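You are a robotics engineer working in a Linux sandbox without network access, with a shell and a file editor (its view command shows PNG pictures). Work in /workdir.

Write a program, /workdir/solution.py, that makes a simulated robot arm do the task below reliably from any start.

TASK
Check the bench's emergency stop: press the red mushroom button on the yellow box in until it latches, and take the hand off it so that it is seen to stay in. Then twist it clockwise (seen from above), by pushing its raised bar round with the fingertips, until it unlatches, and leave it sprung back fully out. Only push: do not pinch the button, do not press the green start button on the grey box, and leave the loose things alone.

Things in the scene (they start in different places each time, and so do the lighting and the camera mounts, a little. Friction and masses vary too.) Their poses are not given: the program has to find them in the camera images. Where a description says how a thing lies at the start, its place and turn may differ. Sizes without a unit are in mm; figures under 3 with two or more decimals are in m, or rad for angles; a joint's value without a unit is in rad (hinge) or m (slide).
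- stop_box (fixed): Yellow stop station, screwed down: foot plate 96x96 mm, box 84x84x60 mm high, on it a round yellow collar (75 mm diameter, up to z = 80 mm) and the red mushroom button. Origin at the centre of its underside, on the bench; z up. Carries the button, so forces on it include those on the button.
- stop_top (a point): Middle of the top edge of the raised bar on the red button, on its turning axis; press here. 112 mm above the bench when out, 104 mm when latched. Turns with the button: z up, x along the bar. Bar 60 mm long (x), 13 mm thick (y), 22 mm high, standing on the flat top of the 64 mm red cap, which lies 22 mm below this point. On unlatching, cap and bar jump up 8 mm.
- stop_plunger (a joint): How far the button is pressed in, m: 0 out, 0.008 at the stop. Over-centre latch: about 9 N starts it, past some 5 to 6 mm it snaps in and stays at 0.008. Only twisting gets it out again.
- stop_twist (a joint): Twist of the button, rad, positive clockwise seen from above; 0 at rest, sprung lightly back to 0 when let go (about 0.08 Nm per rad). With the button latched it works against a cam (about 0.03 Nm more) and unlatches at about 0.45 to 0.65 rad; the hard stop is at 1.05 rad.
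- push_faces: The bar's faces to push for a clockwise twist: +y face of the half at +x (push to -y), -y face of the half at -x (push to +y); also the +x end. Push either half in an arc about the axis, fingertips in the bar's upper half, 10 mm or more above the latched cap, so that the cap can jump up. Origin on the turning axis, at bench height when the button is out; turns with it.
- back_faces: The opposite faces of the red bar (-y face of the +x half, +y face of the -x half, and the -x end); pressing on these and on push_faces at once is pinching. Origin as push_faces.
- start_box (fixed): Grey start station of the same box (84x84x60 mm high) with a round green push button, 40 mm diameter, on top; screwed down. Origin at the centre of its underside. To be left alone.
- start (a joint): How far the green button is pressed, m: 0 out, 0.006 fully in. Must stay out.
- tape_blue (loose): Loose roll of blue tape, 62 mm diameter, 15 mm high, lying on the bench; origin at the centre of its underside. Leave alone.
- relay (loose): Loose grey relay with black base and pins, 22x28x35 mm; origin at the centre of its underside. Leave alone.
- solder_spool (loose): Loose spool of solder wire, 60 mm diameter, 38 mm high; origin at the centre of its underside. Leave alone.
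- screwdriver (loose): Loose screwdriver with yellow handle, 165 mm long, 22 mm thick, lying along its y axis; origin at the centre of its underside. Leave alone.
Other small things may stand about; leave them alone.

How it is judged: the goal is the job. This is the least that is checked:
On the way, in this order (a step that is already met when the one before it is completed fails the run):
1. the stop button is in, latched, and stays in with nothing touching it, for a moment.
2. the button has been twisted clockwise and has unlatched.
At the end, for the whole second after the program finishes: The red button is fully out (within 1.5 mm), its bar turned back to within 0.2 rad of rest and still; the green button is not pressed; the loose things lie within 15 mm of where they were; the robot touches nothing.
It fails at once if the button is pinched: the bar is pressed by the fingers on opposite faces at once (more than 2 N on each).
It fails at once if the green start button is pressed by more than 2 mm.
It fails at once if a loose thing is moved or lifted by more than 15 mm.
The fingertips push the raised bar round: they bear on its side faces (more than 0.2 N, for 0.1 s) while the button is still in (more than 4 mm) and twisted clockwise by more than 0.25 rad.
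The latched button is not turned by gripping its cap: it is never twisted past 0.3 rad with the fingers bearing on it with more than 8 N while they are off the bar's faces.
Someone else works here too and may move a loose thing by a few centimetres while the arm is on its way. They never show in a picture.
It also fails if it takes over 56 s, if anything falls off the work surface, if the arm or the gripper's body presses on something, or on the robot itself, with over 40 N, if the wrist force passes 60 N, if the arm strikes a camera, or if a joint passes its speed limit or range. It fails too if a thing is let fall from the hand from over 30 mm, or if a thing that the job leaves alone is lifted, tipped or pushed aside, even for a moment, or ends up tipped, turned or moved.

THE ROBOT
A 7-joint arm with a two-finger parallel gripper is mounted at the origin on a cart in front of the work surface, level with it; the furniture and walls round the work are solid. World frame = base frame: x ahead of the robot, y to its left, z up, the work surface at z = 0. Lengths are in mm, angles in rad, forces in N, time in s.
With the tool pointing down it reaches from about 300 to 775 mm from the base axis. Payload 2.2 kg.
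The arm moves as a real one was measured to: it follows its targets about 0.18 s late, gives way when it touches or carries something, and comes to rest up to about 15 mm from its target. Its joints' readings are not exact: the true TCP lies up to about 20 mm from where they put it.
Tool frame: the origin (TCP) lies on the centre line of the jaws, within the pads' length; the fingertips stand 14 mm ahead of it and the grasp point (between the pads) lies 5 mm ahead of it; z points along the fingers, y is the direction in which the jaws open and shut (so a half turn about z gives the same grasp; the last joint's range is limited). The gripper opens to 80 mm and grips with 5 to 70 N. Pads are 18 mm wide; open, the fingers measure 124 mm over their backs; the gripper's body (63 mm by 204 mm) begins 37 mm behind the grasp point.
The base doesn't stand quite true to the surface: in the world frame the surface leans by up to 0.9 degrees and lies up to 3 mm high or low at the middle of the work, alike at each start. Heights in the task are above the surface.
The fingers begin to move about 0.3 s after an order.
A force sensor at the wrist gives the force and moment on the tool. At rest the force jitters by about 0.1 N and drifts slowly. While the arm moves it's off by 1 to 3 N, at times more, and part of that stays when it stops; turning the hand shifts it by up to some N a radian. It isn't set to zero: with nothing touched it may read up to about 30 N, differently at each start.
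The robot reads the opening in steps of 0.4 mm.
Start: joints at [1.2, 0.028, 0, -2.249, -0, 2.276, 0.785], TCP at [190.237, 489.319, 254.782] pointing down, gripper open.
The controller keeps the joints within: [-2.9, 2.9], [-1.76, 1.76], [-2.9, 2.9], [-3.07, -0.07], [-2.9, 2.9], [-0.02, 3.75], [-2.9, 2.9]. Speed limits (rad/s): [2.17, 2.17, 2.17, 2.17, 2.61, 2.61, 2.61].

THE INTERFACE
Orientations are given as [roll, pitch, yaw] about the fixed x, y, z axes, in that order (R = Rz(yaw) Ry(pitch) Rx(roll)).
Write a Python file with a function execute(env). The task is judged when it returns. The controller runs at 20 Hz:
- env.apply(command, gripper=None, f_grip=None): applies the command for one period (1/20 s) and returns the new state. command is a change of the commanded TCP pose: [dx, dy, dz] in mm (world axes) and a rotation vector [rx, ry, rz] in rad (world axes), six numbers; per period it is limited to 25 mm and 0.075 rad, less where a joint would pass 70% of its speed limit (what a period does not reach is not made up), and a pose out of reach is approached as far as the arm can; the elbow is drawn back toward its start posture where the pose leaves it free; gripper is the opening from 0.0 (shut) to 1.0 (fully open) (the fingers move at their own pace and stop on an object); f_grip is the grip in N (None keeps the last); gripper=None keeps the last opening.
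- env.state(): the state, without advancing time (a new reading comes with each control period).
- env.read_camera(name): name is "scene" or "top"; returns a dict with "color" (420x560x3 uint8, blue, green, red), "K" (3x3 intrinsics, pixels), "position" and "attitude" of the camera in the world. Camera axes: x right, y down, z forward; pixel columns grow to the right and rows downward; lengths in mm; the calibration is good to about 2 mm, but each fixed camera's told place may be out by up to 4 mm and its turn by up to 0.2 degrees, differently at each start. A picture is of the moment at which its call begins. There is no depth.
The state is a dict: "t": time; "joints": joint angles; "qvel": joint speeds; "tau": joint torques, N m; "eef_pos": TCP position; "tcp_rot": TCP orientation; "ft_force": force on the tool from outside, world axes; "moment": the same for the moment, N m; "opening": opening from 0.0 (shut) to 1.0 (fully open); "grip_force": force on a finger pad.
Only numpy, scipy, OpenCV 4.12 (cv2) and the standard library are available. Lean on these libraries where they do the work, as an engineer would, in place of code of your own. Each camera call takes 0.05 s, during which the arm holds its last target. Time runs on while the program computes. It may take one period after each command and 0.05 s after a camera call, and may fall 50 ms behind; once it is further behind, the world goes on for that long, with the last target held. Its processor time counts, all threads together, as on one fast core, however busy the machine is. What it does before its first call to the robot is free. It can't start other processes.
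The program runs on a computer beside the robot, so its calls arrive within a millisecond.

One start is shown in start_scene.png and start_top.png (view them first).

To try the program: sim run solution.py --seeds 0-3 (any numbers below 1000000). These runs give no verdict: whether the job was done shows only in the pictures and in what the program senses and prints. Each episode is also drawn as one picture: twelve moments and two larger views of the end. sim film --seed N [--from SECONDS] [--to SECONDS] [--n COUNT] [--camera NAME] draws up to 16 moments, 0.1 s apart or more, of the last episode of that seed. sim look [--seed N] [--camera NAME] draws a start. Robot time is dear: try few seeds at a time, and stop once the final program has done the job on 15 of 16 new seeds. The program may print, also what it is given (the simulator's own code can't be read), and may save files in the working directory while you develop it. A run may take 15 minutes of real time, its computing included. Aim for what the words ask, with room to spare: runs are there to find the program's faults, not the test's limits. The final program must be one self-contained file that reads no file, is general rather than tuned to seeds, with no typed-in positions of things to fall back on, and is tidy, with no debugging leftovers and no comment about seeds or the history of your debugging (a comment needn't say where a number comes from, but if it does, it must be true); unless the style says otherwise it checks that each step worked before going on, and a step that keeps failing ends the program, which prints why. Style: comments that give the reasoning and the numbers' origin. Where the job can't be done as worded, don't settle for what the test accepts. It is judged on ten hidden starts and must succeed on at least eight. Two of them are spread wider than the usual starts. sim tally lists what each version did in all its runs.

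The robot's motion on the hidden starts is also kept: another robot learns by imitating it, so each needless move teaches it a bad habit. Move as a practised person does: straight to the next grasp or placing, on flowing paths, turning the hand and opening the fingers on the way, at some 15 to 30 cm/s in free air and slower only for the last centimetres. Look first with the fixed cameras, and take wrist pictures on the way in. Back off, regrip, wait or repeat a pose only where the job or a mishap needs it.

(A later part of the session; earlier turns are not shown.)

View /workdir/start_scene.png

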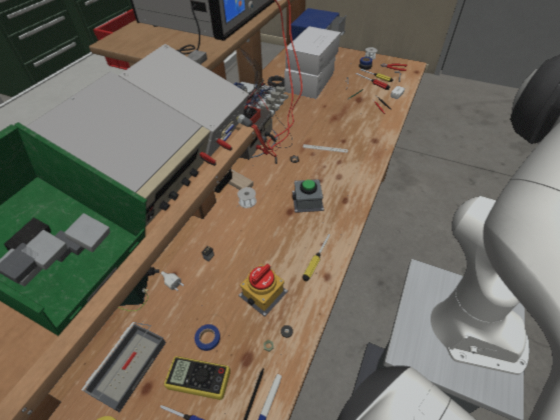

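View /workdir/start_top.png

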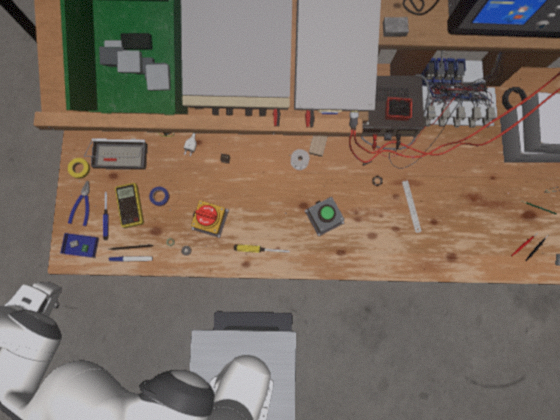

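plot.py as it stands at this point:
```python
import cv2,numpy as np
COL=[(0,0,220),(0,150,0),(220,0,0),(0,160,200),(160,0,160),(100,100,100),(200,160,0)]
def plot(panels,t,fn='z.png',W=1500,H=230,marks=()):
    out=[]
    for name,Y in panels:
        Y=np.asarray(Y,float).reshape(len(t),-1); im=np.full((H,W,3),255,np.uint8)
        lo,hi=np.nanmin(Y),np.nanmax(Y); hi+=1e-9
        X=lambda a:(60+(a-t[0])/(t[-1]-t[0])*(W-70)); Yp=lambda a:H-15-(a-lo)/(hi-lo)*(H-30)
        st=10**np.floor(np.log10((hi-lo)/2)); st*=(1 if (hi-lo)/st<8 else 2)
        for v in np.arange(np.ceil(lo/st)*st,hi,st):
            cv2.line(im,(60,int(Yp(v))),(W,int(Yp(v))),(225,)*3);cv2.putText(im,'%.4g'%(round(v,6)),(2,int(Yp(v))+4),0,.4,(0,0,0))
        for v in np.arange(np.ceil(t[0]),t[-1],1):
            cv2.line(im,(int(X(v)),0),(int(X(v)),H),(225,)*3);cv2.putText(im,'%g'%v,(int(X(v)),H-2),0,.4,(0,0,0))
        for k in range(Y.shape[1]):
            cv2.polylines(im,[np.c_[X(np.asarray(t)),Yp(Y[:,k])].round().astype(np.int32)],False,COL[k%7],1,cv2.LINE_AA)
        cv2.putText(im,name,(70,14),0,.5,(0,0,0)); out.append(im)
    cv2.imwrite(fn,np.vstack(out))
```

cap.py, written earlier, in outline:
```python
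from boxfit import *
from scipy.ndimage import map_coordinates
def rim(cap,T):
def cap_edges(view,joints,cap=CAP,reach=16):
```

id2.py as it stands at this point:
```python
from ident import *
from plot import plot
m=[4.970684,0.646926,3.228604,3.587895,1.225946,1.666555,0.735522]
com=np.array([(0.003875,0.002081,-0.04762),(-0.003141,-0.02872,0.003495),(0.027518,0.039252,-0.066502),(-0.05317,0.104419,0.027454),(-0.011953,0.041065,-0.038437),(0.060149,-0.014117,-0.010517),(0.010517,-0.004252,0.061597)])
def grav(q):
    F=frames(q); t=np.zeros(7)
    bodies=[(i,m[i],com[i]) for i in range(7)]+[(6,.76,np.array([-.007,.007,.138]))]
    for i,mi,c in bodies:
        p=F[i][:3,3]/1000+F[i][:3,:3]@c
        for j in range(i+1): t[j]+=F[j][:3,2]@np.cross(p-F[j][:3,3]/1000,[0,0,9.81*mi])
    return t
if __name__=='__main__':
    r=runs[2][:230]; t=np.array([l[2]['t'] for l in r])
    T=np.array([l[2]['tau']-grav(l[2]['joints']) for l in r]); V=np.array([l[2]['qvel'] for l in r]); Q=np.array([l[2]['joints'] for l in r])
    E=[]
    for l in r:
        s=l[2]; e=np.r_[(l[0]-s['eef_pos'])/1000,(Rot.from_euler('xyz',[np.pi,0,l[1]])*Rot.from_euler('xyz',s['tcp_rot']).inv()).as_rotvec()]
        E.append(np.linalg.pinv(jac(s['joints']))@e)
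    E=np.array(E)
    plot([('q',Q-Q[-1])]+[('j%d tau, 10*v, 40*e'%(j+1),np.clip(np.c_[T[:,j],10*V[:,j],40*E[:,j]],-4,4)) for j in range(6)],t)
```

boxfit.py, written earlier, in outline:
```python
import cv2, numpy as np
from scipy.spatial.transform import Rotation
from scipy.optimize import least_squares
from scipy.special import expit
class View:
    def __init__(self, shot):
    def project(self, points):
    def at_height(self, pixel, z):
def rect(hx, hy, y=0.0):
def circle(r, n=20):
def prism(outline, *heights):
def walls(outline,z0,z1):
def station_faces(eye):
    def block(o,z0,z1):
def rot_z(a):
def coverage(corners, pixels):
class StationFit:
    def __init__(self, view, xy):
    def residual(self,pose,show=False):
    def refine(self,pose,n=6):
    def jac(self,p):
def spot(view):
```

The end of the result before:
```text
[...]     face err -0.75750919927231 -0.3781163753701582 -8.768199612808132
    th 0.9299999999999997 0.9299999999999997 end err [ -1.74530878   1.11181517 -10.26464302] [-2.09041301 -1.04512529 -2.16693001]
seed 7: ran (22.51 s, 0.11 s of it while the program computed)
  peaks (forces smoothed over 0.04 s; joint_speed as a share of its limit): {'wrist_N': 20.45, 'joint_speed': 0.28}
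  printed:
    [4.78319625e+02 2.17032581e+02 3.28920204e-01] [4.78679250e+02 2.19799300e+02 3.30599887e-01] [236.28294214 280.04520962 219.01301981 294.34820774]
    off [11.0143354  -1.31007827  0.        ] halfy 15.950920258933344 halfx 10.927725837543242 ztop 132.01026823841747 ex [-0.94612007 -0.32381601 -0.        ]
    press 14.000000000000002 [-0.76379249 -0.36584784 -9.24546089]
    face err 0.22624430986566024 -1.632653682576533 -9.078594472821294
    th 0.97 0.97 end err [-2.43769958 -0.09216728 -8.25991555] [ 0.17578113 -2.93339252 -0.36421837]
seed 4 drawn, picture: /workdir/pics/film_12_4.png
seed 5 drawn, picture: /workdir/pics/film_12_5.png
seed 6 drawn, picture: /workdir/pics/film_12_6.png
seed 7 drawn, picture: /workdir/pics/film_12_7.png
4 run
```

```bash
cd /workdir; cat > v4.py <<'E'
import pickle,numpy as np,sys,glob,os
from plot import plot
P=[]
for f in sorted(glob.glob('data/q_*'),key=os.path.getmtime)[-4:]:
    pt,ps,res,log,pics=pickle.load(open(f,'rb'))
    i=[l[0] for l in log].index('reach'); log=(log[i-5:]+[log[-1]]*50)[:85]
    ex=res['ex'];R=np.array([ex,np.cross([0,0,1],ex),[0,0,1]]).T
    C=res['C']+[0,0,res['press'][2]]
    P+=[(f+' pos',np.clip([(l[-1]['eef_pos']-C)@R for l in log],-40,40)),('F',[l[4]@R for l in log])]
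plot(P,np.arange(85)*.05,H=200)
E
python3 v4.py; sim film --seed 4 --from 17 --to 23.5 --n 16
```

View /workdir/z.png

```text
picture: /workdir/pics/part_0_4.png
```

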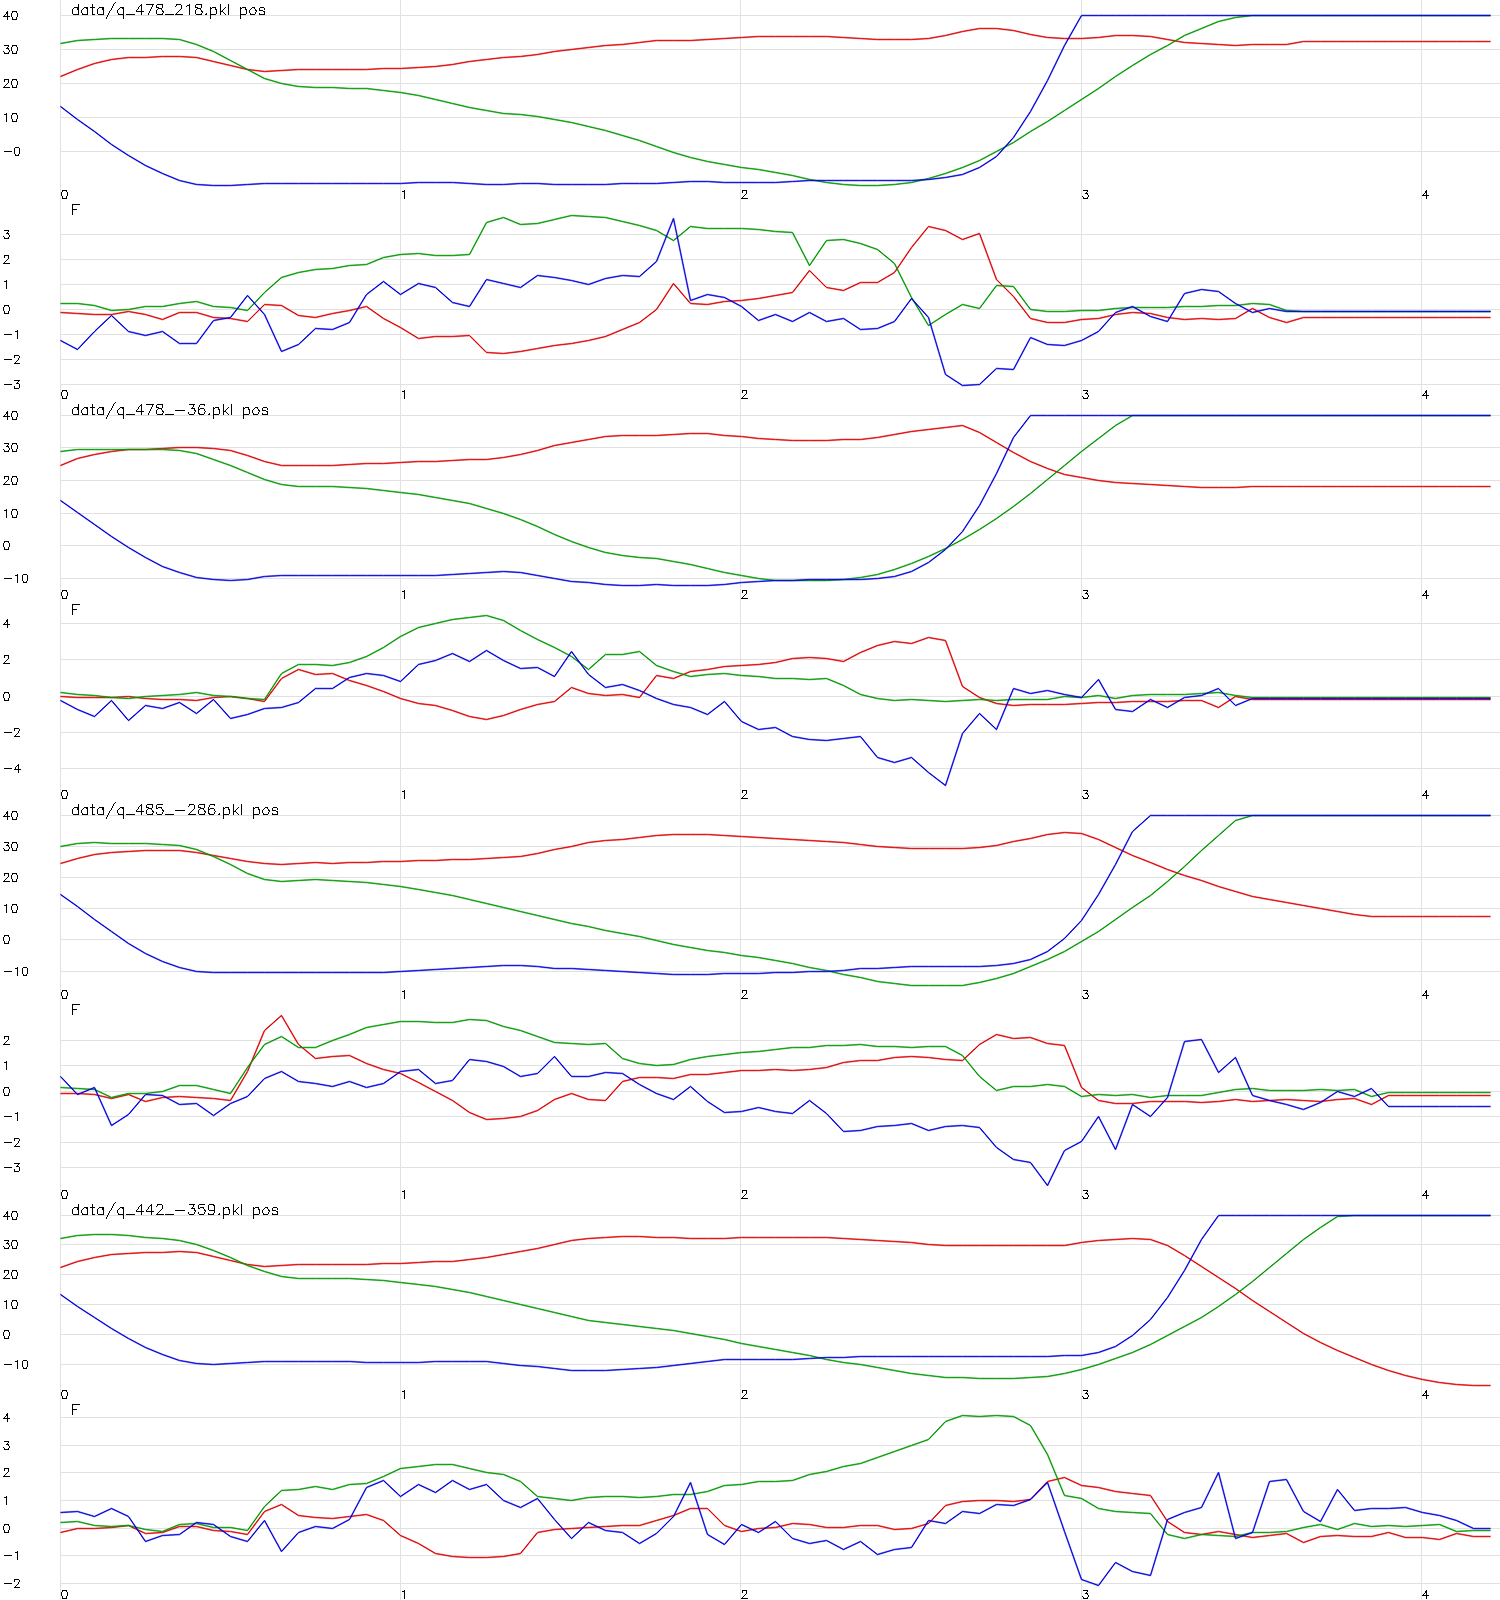

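```bash
cd /workdir; cat > bundle.py <<'E'
from cap import *
import pickle,glob,os,sys
from id2 import grav
np.set_printoptions(precision=2,suppress=True,linewidth=170)
cap0=np.load('cap.npy') if os.path.exists('cap.npy') else CAP
D=[]
for f in sorted(glob.glob('data/[pq]_*')):
    pt,ps,res,log,pics=pickle.load(open(f,'rb'))
    V={'scene':View(pics[0][2]),'top':View(pics[1][2])}
    obs=[]
    for n,s,c in pics[2:]:
        e,nn,ok,sc=cap_edges(View(c),s['joints'],cap0)
        if sc>.15 and ok.sum()>25: obs.append((n,s['joints'],e,nn,ok,grav(s['joints'])))
    st=[l[-1] for l in log if l[0]=='top'][-1]
    D.append(dict(f=f,V=V,obs=obs[-6:] if 'p_' in f else obs,box={'top':V['top'].project([*pt[:2],65]),'scene':V['scene'].project([*ps[:2],65])},gt=np.r_[res['C'][:2],res['press'][2]+8.6],q=st['joints'],g=grav(st['joints']),C0=res['C0'],w=.5 if 'p_' in f else 1))
def tip(q):
    T=link_frames(q)[6]; return T[:3,3]+219.6*T[:3,2]
def camproj(v,c,P):
    P=np.asarray(P)-v.origin-c[:3]; return v.project(v.origin+P+np.cross(c[3:]/1000,P))
def run_res(d,sh,x,sj,gt=True,obs=None):
    cap=sh[:9].reshape(3,3); cam={'scene':x[6:12],'top':x[12:18]}; box=x[18:21]+d['C0']
    true=lambda q,g:q+np.r_[x[:6]+sh[9:15],0]/1000-np.r_[0,sh[15]*g[1],0,sh[16]*g[3],0,0,0]/1000
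    r=[x[:6]/sj,x[6:9]/2.3,x[9:12]/2,x[12:15]/2.3,x[15:18]/2,[(box[2]-sh[17]-sh[18]*(box[0]-500)/1000-sh[19]*box[1]/1000)/1.]]
    for n in cam: r.append((camproj(d['V'][n],cam[n],box+[0,0,65])-d['box'][n])/.25)
    for n,q,e,nn,ok,g in (obs or d['obs']):
        z=((camproj(d['V'][n],cam[n],rim(cap,link_frames(true(q,g))[5]))-e)*nn).sum(1)[ok]
        r.append(z/np.sqrt(1+abs(z)/.5)/1.)
    pred=box+[0,0,126]-(tip(true(d['q'],d['g']))-tip(d['q']))
    if gt: r.append((pred-d['gt'])/1.*d['w']); return np.hstack(r)
    return np.hstack(r),pred
if __name__=='__main__':
  from scipy.sparse import lil_matrix
  for sj in (4.,):
    def res(p):
        sh=p[:20]; return np.hstack([run_res(d,sh,p[20+21*i:41+21*i],sj) for i,d in enumerate(D)]+[sh[9:15]/15,sh[15:17]/.5,sh[17]/3,sh[18:20]/10,(sh[:9]-cap0.ravel())/5])
    p=np.r_[cap0.ravel(),np.zeros(11+21*len(D))]
    L=np.cumsum([0]+[len(run_res(d,p[:20],p[20:41],sj)) for d in D]); S=np.zeros((len(res(p)),len(p)),bool); S[:,:20]=1
    for i in range(len(D)): S[L[i]:L[i+1],20+21*i:41+21*i]=1
    from scipy.optimize._numdiff import approx_derivative
    for it in range(8):
        J=approx_derivative(res,p,method='2-point',abs_step=1e-3,sparsity=S).toarray(); r=res(p); p=p-np.linalg.lstsq(J,r,rcond=None)[0]
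    sh=p[:20]; print(sj,'cost',r@r,len(r)); print(sh[:9].reshape(3,3),'\nmean',sh[9:15],'sag',sh[15:17],'table',sh[17:])
    for i,d in enumerate(D):
        x=p[20+21*i:41+21*i]
        e=[]
        for obs in (d['obs'],d['obs'][2:4]):
            o=least_squares(lambda x:run_res(d,sh,x,sj,False,obs)[0],np.zeros(21)); e.append(run_res(d,sh,o.x,sj,False)[1]-d['gt'])
        print(d['f'][5:-4],len(d['obs']),x[:6],x[18:],'raw',d['gt']-d['C0']-[0,0,126],'err',*e)
    np.save('cap.npy',sh[:9].reshape(3,3)); np.save('sh.npy',sh)
E
OMP_NUM_THREADS=1 python3 bundle.py >/dev/null; OMP_NUM_THREADS=1 python3 bundle.py
```

```text
4.0 cost 138.63105916022846 1996
[[88.23 73.09  2.31]
 [34.14 -7.18  1.33]
 [-1.31  0.3  33.21]] 
mean [ 1.36 10.87  9.28 -3.85  1.69 -3.76] sag [-0.02  0.14] table [-0.01  2.73 -9.73]
p_402_-209 6 [-0.49 -0.74 -0.17 -0.06  0.69 -1.09] [0.74 0.22 1.52] raw [ 5.34 -7.97  8.63] err [-1.2   2.51 -0.5 ] [-1.06  2.48 -0.21]
p_611_171 6 [ 0.92  1.59  0.66 -0.41 -0.89 -0.63] [-0.64 -1.71 -1.4 ] raw [ 7.64 -6.32  9.1 ] err [ 0.38 -1.08  0.35] [ 0.   -0.92  0.41]
q_442_-359 5 [-0.56 -0.57 -0.3   0.38  1.63 -1.24] [-1.57  2.24  3.22] raw [-0.35 -6.26 11.88] err [0.4  1.52 0.03] [ 0.1   1.52 -0.26]
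q_478_-36 6 [ 0.95  0.01  0.9   1.44 -0.04  0.56] [-1.44  0.39  0.54] raw [ 3.23 -5.69  7.98] err [ 0.34 -0.56 -1.43] [ 0.27 -0.61 -1.58]
q_478_218 6 [ 0.56 -0.41  0.01 -1.02 -1.93  0.29] [ 2.51  0.6  -2.45] raw [11.01 -1.31  5.38] err [-0.42 -1.42  0.54] [ 0.04 -1.12  0.8 ]
q_485_-286 5 [-1.03 -0.96 -0.4  -1.58  1.56 -0.19] [ 1.34 -0.14  2.74] raw [ 4.43 -8.29 11.94] err [ 0.41  1.16 -0.75] [-0.09  1.35 -0.96]
q_514_-312 6 [-0.46 -0.88  0.94  0.37  0.3  -0.59] [-2.48  3.86  3.37] raw [-1.04 -4.88 12.32] err [ 0.61  0.38 -0.25] [0.59 0.71 0.04]
q_643_-7 6 [ 0.2   2.74 -0.99  0.6  -1.2   2.63] [ 0.45 -2.22  0.47] raw [ 5.3  -7.58 11.01] err [ 2.31 -1.14  1.44] [ 2.37 -1.38  1.67]
```

```bash
cd /workdir; sed -e 's#sh\[15:17\]/.5,#sh[15:17]/.001,sh[[2,5,6,7]]/.02,#' -e "s#np.save('cap.npy.*#np.save('sh2.npy',sh)#" bundle.py > b2.py; OMP_NUM_THREADS=1 python3 b2.py
cat > b3.py <<'E'
from bundle import *
sh=np.load('sh2.npy')
for name,mean,sj in (('mean',1,3),('mean',1,6),('zero',0,8),('wrong',-.5,6)):
    s=sh.copy(); s[9:15]*=mean; E=[]
    for d in D:
        obs=d['obs'][2:4]
        def f(x):
            s[17:]=0; r,p=run_res(d,s,x,sj,False,obs); r[18]/=3; return r,p
        o=least_squares(lambda x:f(x)[0],np.zeros(21)); E.append(f(o.x)[1]-d['gt'])
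    E=np.array(E); print(name,sj,E.mean(0),E.std(0),abs(E).max(0))
ims=[]
for f in sorted(glob.glob('data/q_*')):
    pt,ps,res,log,pics=pickle.load(open(f,'rb'))
    for c in (pics[0][2],pics[-2][2]):
        u,v=View(c).project([*ps[:2],90]).astype(int); ims.append(cv2.resize(c['color'][v-40:v+40,u-40:u+40],None,fx=4,fy=4,interpolation=cv2.INTER_CUBIC))
cv2.imwrite('z.png',np.vstack([np.hstack(ims[i:i+4]) for i in range(0,len(ims),4)]))
E
python3 b3.py
```

View /workdir/z.png

```text
4.0 cost 145.11133934785457 1996
[[87.85 72.91  0.  ]
 [34.16 -7.07  0.  ]
 [ 0.    0.   33.37]] 
mean [-0.36 10.34  8.84 -5.75 12.62 -5.84] sag [-0.  0.] table [-0.08  2.26 -9.32]
p_402_-209 6 [-0.67 -1.06 -0.27 -0.06  0.66 -1.13] [0.53 0.18 1.44] raw [ 5.34 -7.97  8.63] err [-0.79  3.24 -0.59] [-0.72  3.18 -0.38]
p_611_171 6 [ 1.4   1.44  0.68 -0.49 -1.22 -0.71] [-0.77 -1.6  -1.43] raw [ 7.64 -6.32  9.1 ] err [ 0.32 -0.78  0.36] [-0.09 -0.83  0.39]
q_442_-359 5 [-0.77 -0.36 -0.34  0.34  1.94 -1.33] [-1.92  1.97  3.03] raw [-0.35 -6.26 11.88] err [0.8  1.84 0.18] [ 0.54  1.71 -0.27]
q_478_-36 6 [ 0.8  -0.1   0.89  1.48  0.33  0.55] [-1.6   0.01  0.48] raw [ 3.23 -5.69  7.98] err [ 0.58  0.2  -1.31] [ 0.44  0.1  -1.57]
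q_478_218 6 [ 0.46 -0.57  0.1  -0.92 -1.59  0.31] [ 2.56  0.31 -2.43] raw [11.01 -1.31  5.38] err [-0.58 -0.75  0.66] [-0.1  -0.51  0.87]
q_485_-286 5 [-1.18 -0.83 -0.38 -1.64  1.85 -0.22] [ 1.02 -0.39  2.56] raw [ 4.43 -8.29 11.94] err [ 0.68  1.6  -0.65] [ 0.21  1.72 -1.  ]
q_514_-312 6 [-0.46 -0.63  0.92  0.32  0.39 -0.57] [-2.73  3.69  3.14] raw [-1.04 -4.88 12.32] err [ 0.83  0.76 -0.12] [ 0.87  0.95 -0.06]
q_643_-7 6 [ 0.4   2.85 -0.97  0.55 -1.47  2.69] [ 0.36 -2.33  0.31] raw [ 5.3  -7.58 11.01] err [ 2.37 -0.78  1.55] [ 2.46 -1.12  1.64]
mean 3 [ 0.61  0.37 -0.43] [0.87 1.23 1.54] [2.1  2.79 2.23]
mean 6 [ 0.66  0.41 -0.35] [1.   1.21 1.64] [2.52 2.79 2.19]
zero 8 [-0.05  2.81 -0.87] [2.01 1.24 1.68] [3.02 4.78 2.73]
wrong 6 [-1.05  3.91 -1.58] [2.45 1.51 1.71] [4.68 5.82 3.47]
```

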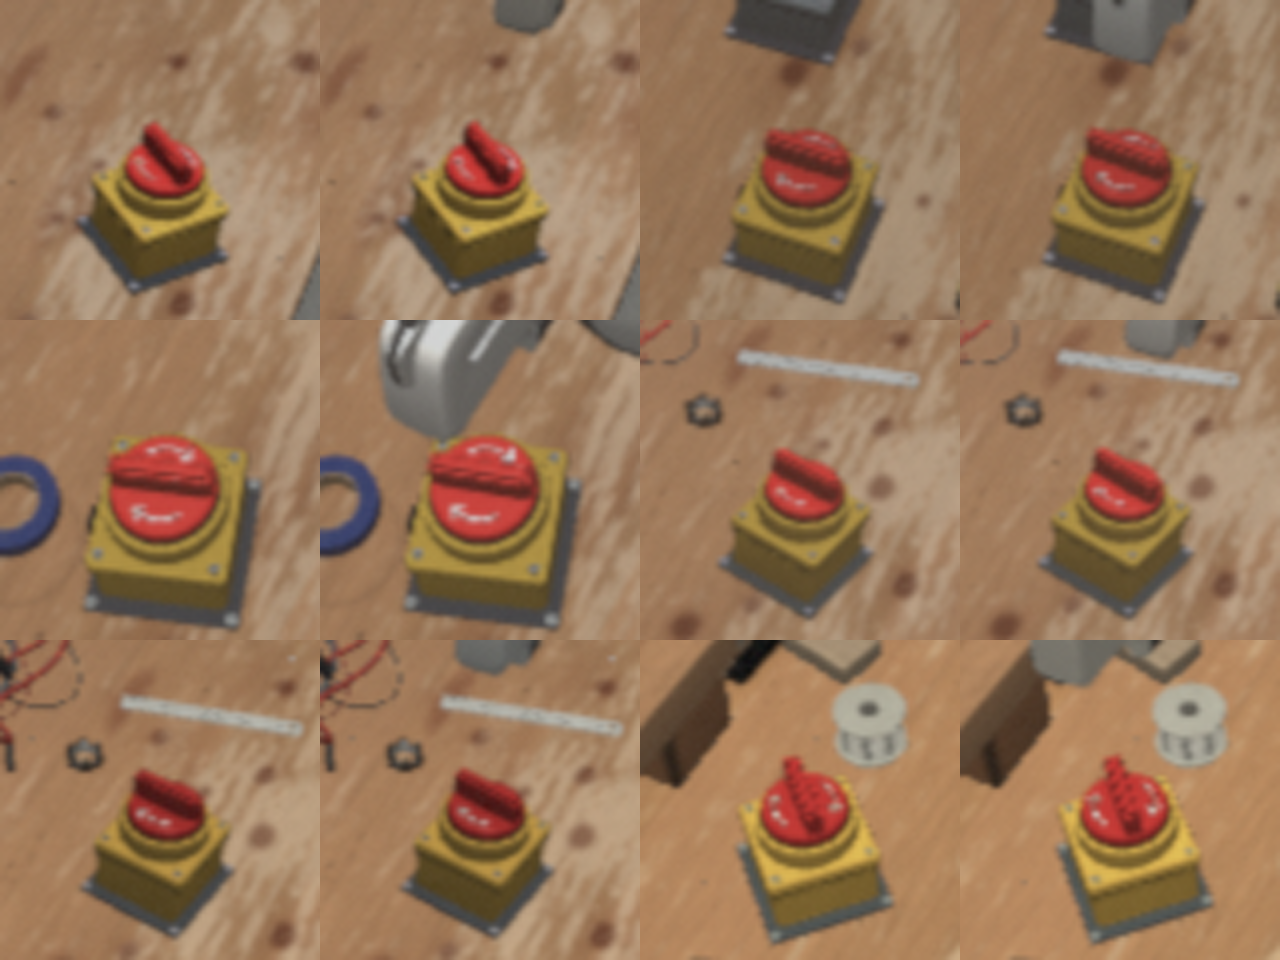

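```bash
cd /workdir; mkdir -p looks; for s in $(seq 100 159); do f=$(sim look --seed $s --camera top | awk '{print $2}'); mv $f looks/top_$s.png; done
cat > dist.py <<'E'
from boxfit import *
import glob,pickle
np.set_printoptions(precision=2,suppress=True,linewidth=170)
R=[pickle.load(open(f,'rb')) for f in glob.glob('data/[pq]_*')]
print('opening in press',[max(l[-1]['opening'] for l in r[3] if l[0] in('press','twist'))*80 for r in R])
X,Y=np.meshgrid(np.arange(820,680,-.5),np.arange(300,-350,-.5),indexing='ij');rows=[]
for z in (160,175):
  for k in (0,1):
    acc=[]
    for r in R:
        v=View(r[4][k][2]);uv=v.project(np.dstack([X,Y,X*0+z])).astype(np.float32);acc.append(cv2.remap(v.image,uv[...,0],uv[...,1],cv2.INTER_CUBIC))
    im=np.mean(acc,0).astype(np.uint8);p=im[:,150:400].mean((1,2));g=p[2:]-p[:-2];print(z,k,'top edge',X[1+100+g[100:].argmin(),0],'lower edge',X[1+100+g[100:].argmax(),0]);rows.append(im)
cv2.imwrite('m.png',np.vstack(rows))
ref=R[0][4][1][2];orb=cv2.SIFT_create();k0,d0=orb.detectAndCompute(ref['color'],None);out=[];ims=[]
for f in sorted(glob.glob('looks/top*')):
    im=cv2.imread(f);k,d=orb.detectAndCompute(im,None);m=cv2.BFMatcher(crossCheck=True).match(d,d0)
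    H,_=cv2.findHomography(np.float32([k[a.queryIdx].pt for a in m]),np.float32([k0[a.trainIdx].pt for a in m]),cv2.RANSAC,1.5)
    v=View(dict(ref,color=cv2.warpPerspective(im,H,(560,420))));xy,sc=spot(v);ft=StationFit(v,xy)
    ys=np.arange(12)*np.pi/12;c=np.array([np.sum(ft.residual(np.r_[xy,a])**2) for a in ys]);p,_=ft.refine(np.r_[xy,ys[c.argmin()]])
    r=np.sum(ft.residual(p+[0,0,np.pi/2])**2)/np.sum(ft.residual(p)**2);out.append([int(f[-7:-4]),*p,sc,r])
    u,w=v.project([*p[:2],100]).astype(int);cr=cv2.resize(v.image[w-24:w+24,u-24:u+24],None,fx=3,fy=3,interpolation=cv2.INTER_CUBIC)
    e=[tuple(((v.project(np.r_[p[:2],112]+s*45*rot_z(p[2])[:,0])-[u-24,w-24]+.5)*3).astype(int)) for s in(1,-1)]
    for q in e: cv2.circle(cr,q,3,(255,255,0),-1)
    ims.append(cr)
out=np.array(out);print(out[np.argsort(-out[:,1])][:12]);print(out.min(0),out.max(0));np.save('dist.npy',out)
cv2.imwrite('z.png',np.vstack([np.hstack(ims[i:i+10]) for i in range(0,60,10)]))
E
OMP_NUM_THREADS=1 python3 dist.py
```

View /workdir/z.png

```text
opening in press [0.3686956521739131, 0.3686956521739131, 0.3686956521739131, 0.3686956521739131, 0.3686956521739131, 0.3686956521739131, 0.3686956521739131, 0.3686956521739131]
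160 0 top edge 742.5 lower edge 717.5
160 1 top edge 736.0 lower edge 724.0
175 0 top edge 731.5 lower edge 707.5
175 1 top edge 730.0 lower edge 718.5
[[ 137.    674.6    26.58   -0.02    0.05    1.41]
 [ 106.    645.22  -30.12    1.09    0.05    1.37]
 [ 127.    638.08   27.26    2.73    0.04    1.46]
 [ 140.    608.64   78.07    2.68    0.06    1.32]
 [ 125.    607.36   46.97    2.8     0.02    1.63]
 [ 116.    607.22 -303.57    2.33    0.      1.38]
 [ 142.    604.19  -63.08    2.39    0.04    1.42]
 [ 109.    598.65 -354.95    2.57    0.06    1.39]
 [ 105.    572.63  145.27    0.05    0.05    1.66]
 [ 134.    567.95   -3.33    0.27    0.06    1.34]
 [ 108.    567.86   -4.28    2.99    0.06    1.36]
 [ 107.    564.48 -195.78    2.37    0.05    1.39]]
[ 100.    385.45 -397.98   -0.11    0.      1.09] [159.   674.6  203.95   2.99   0.07   1.66]
```

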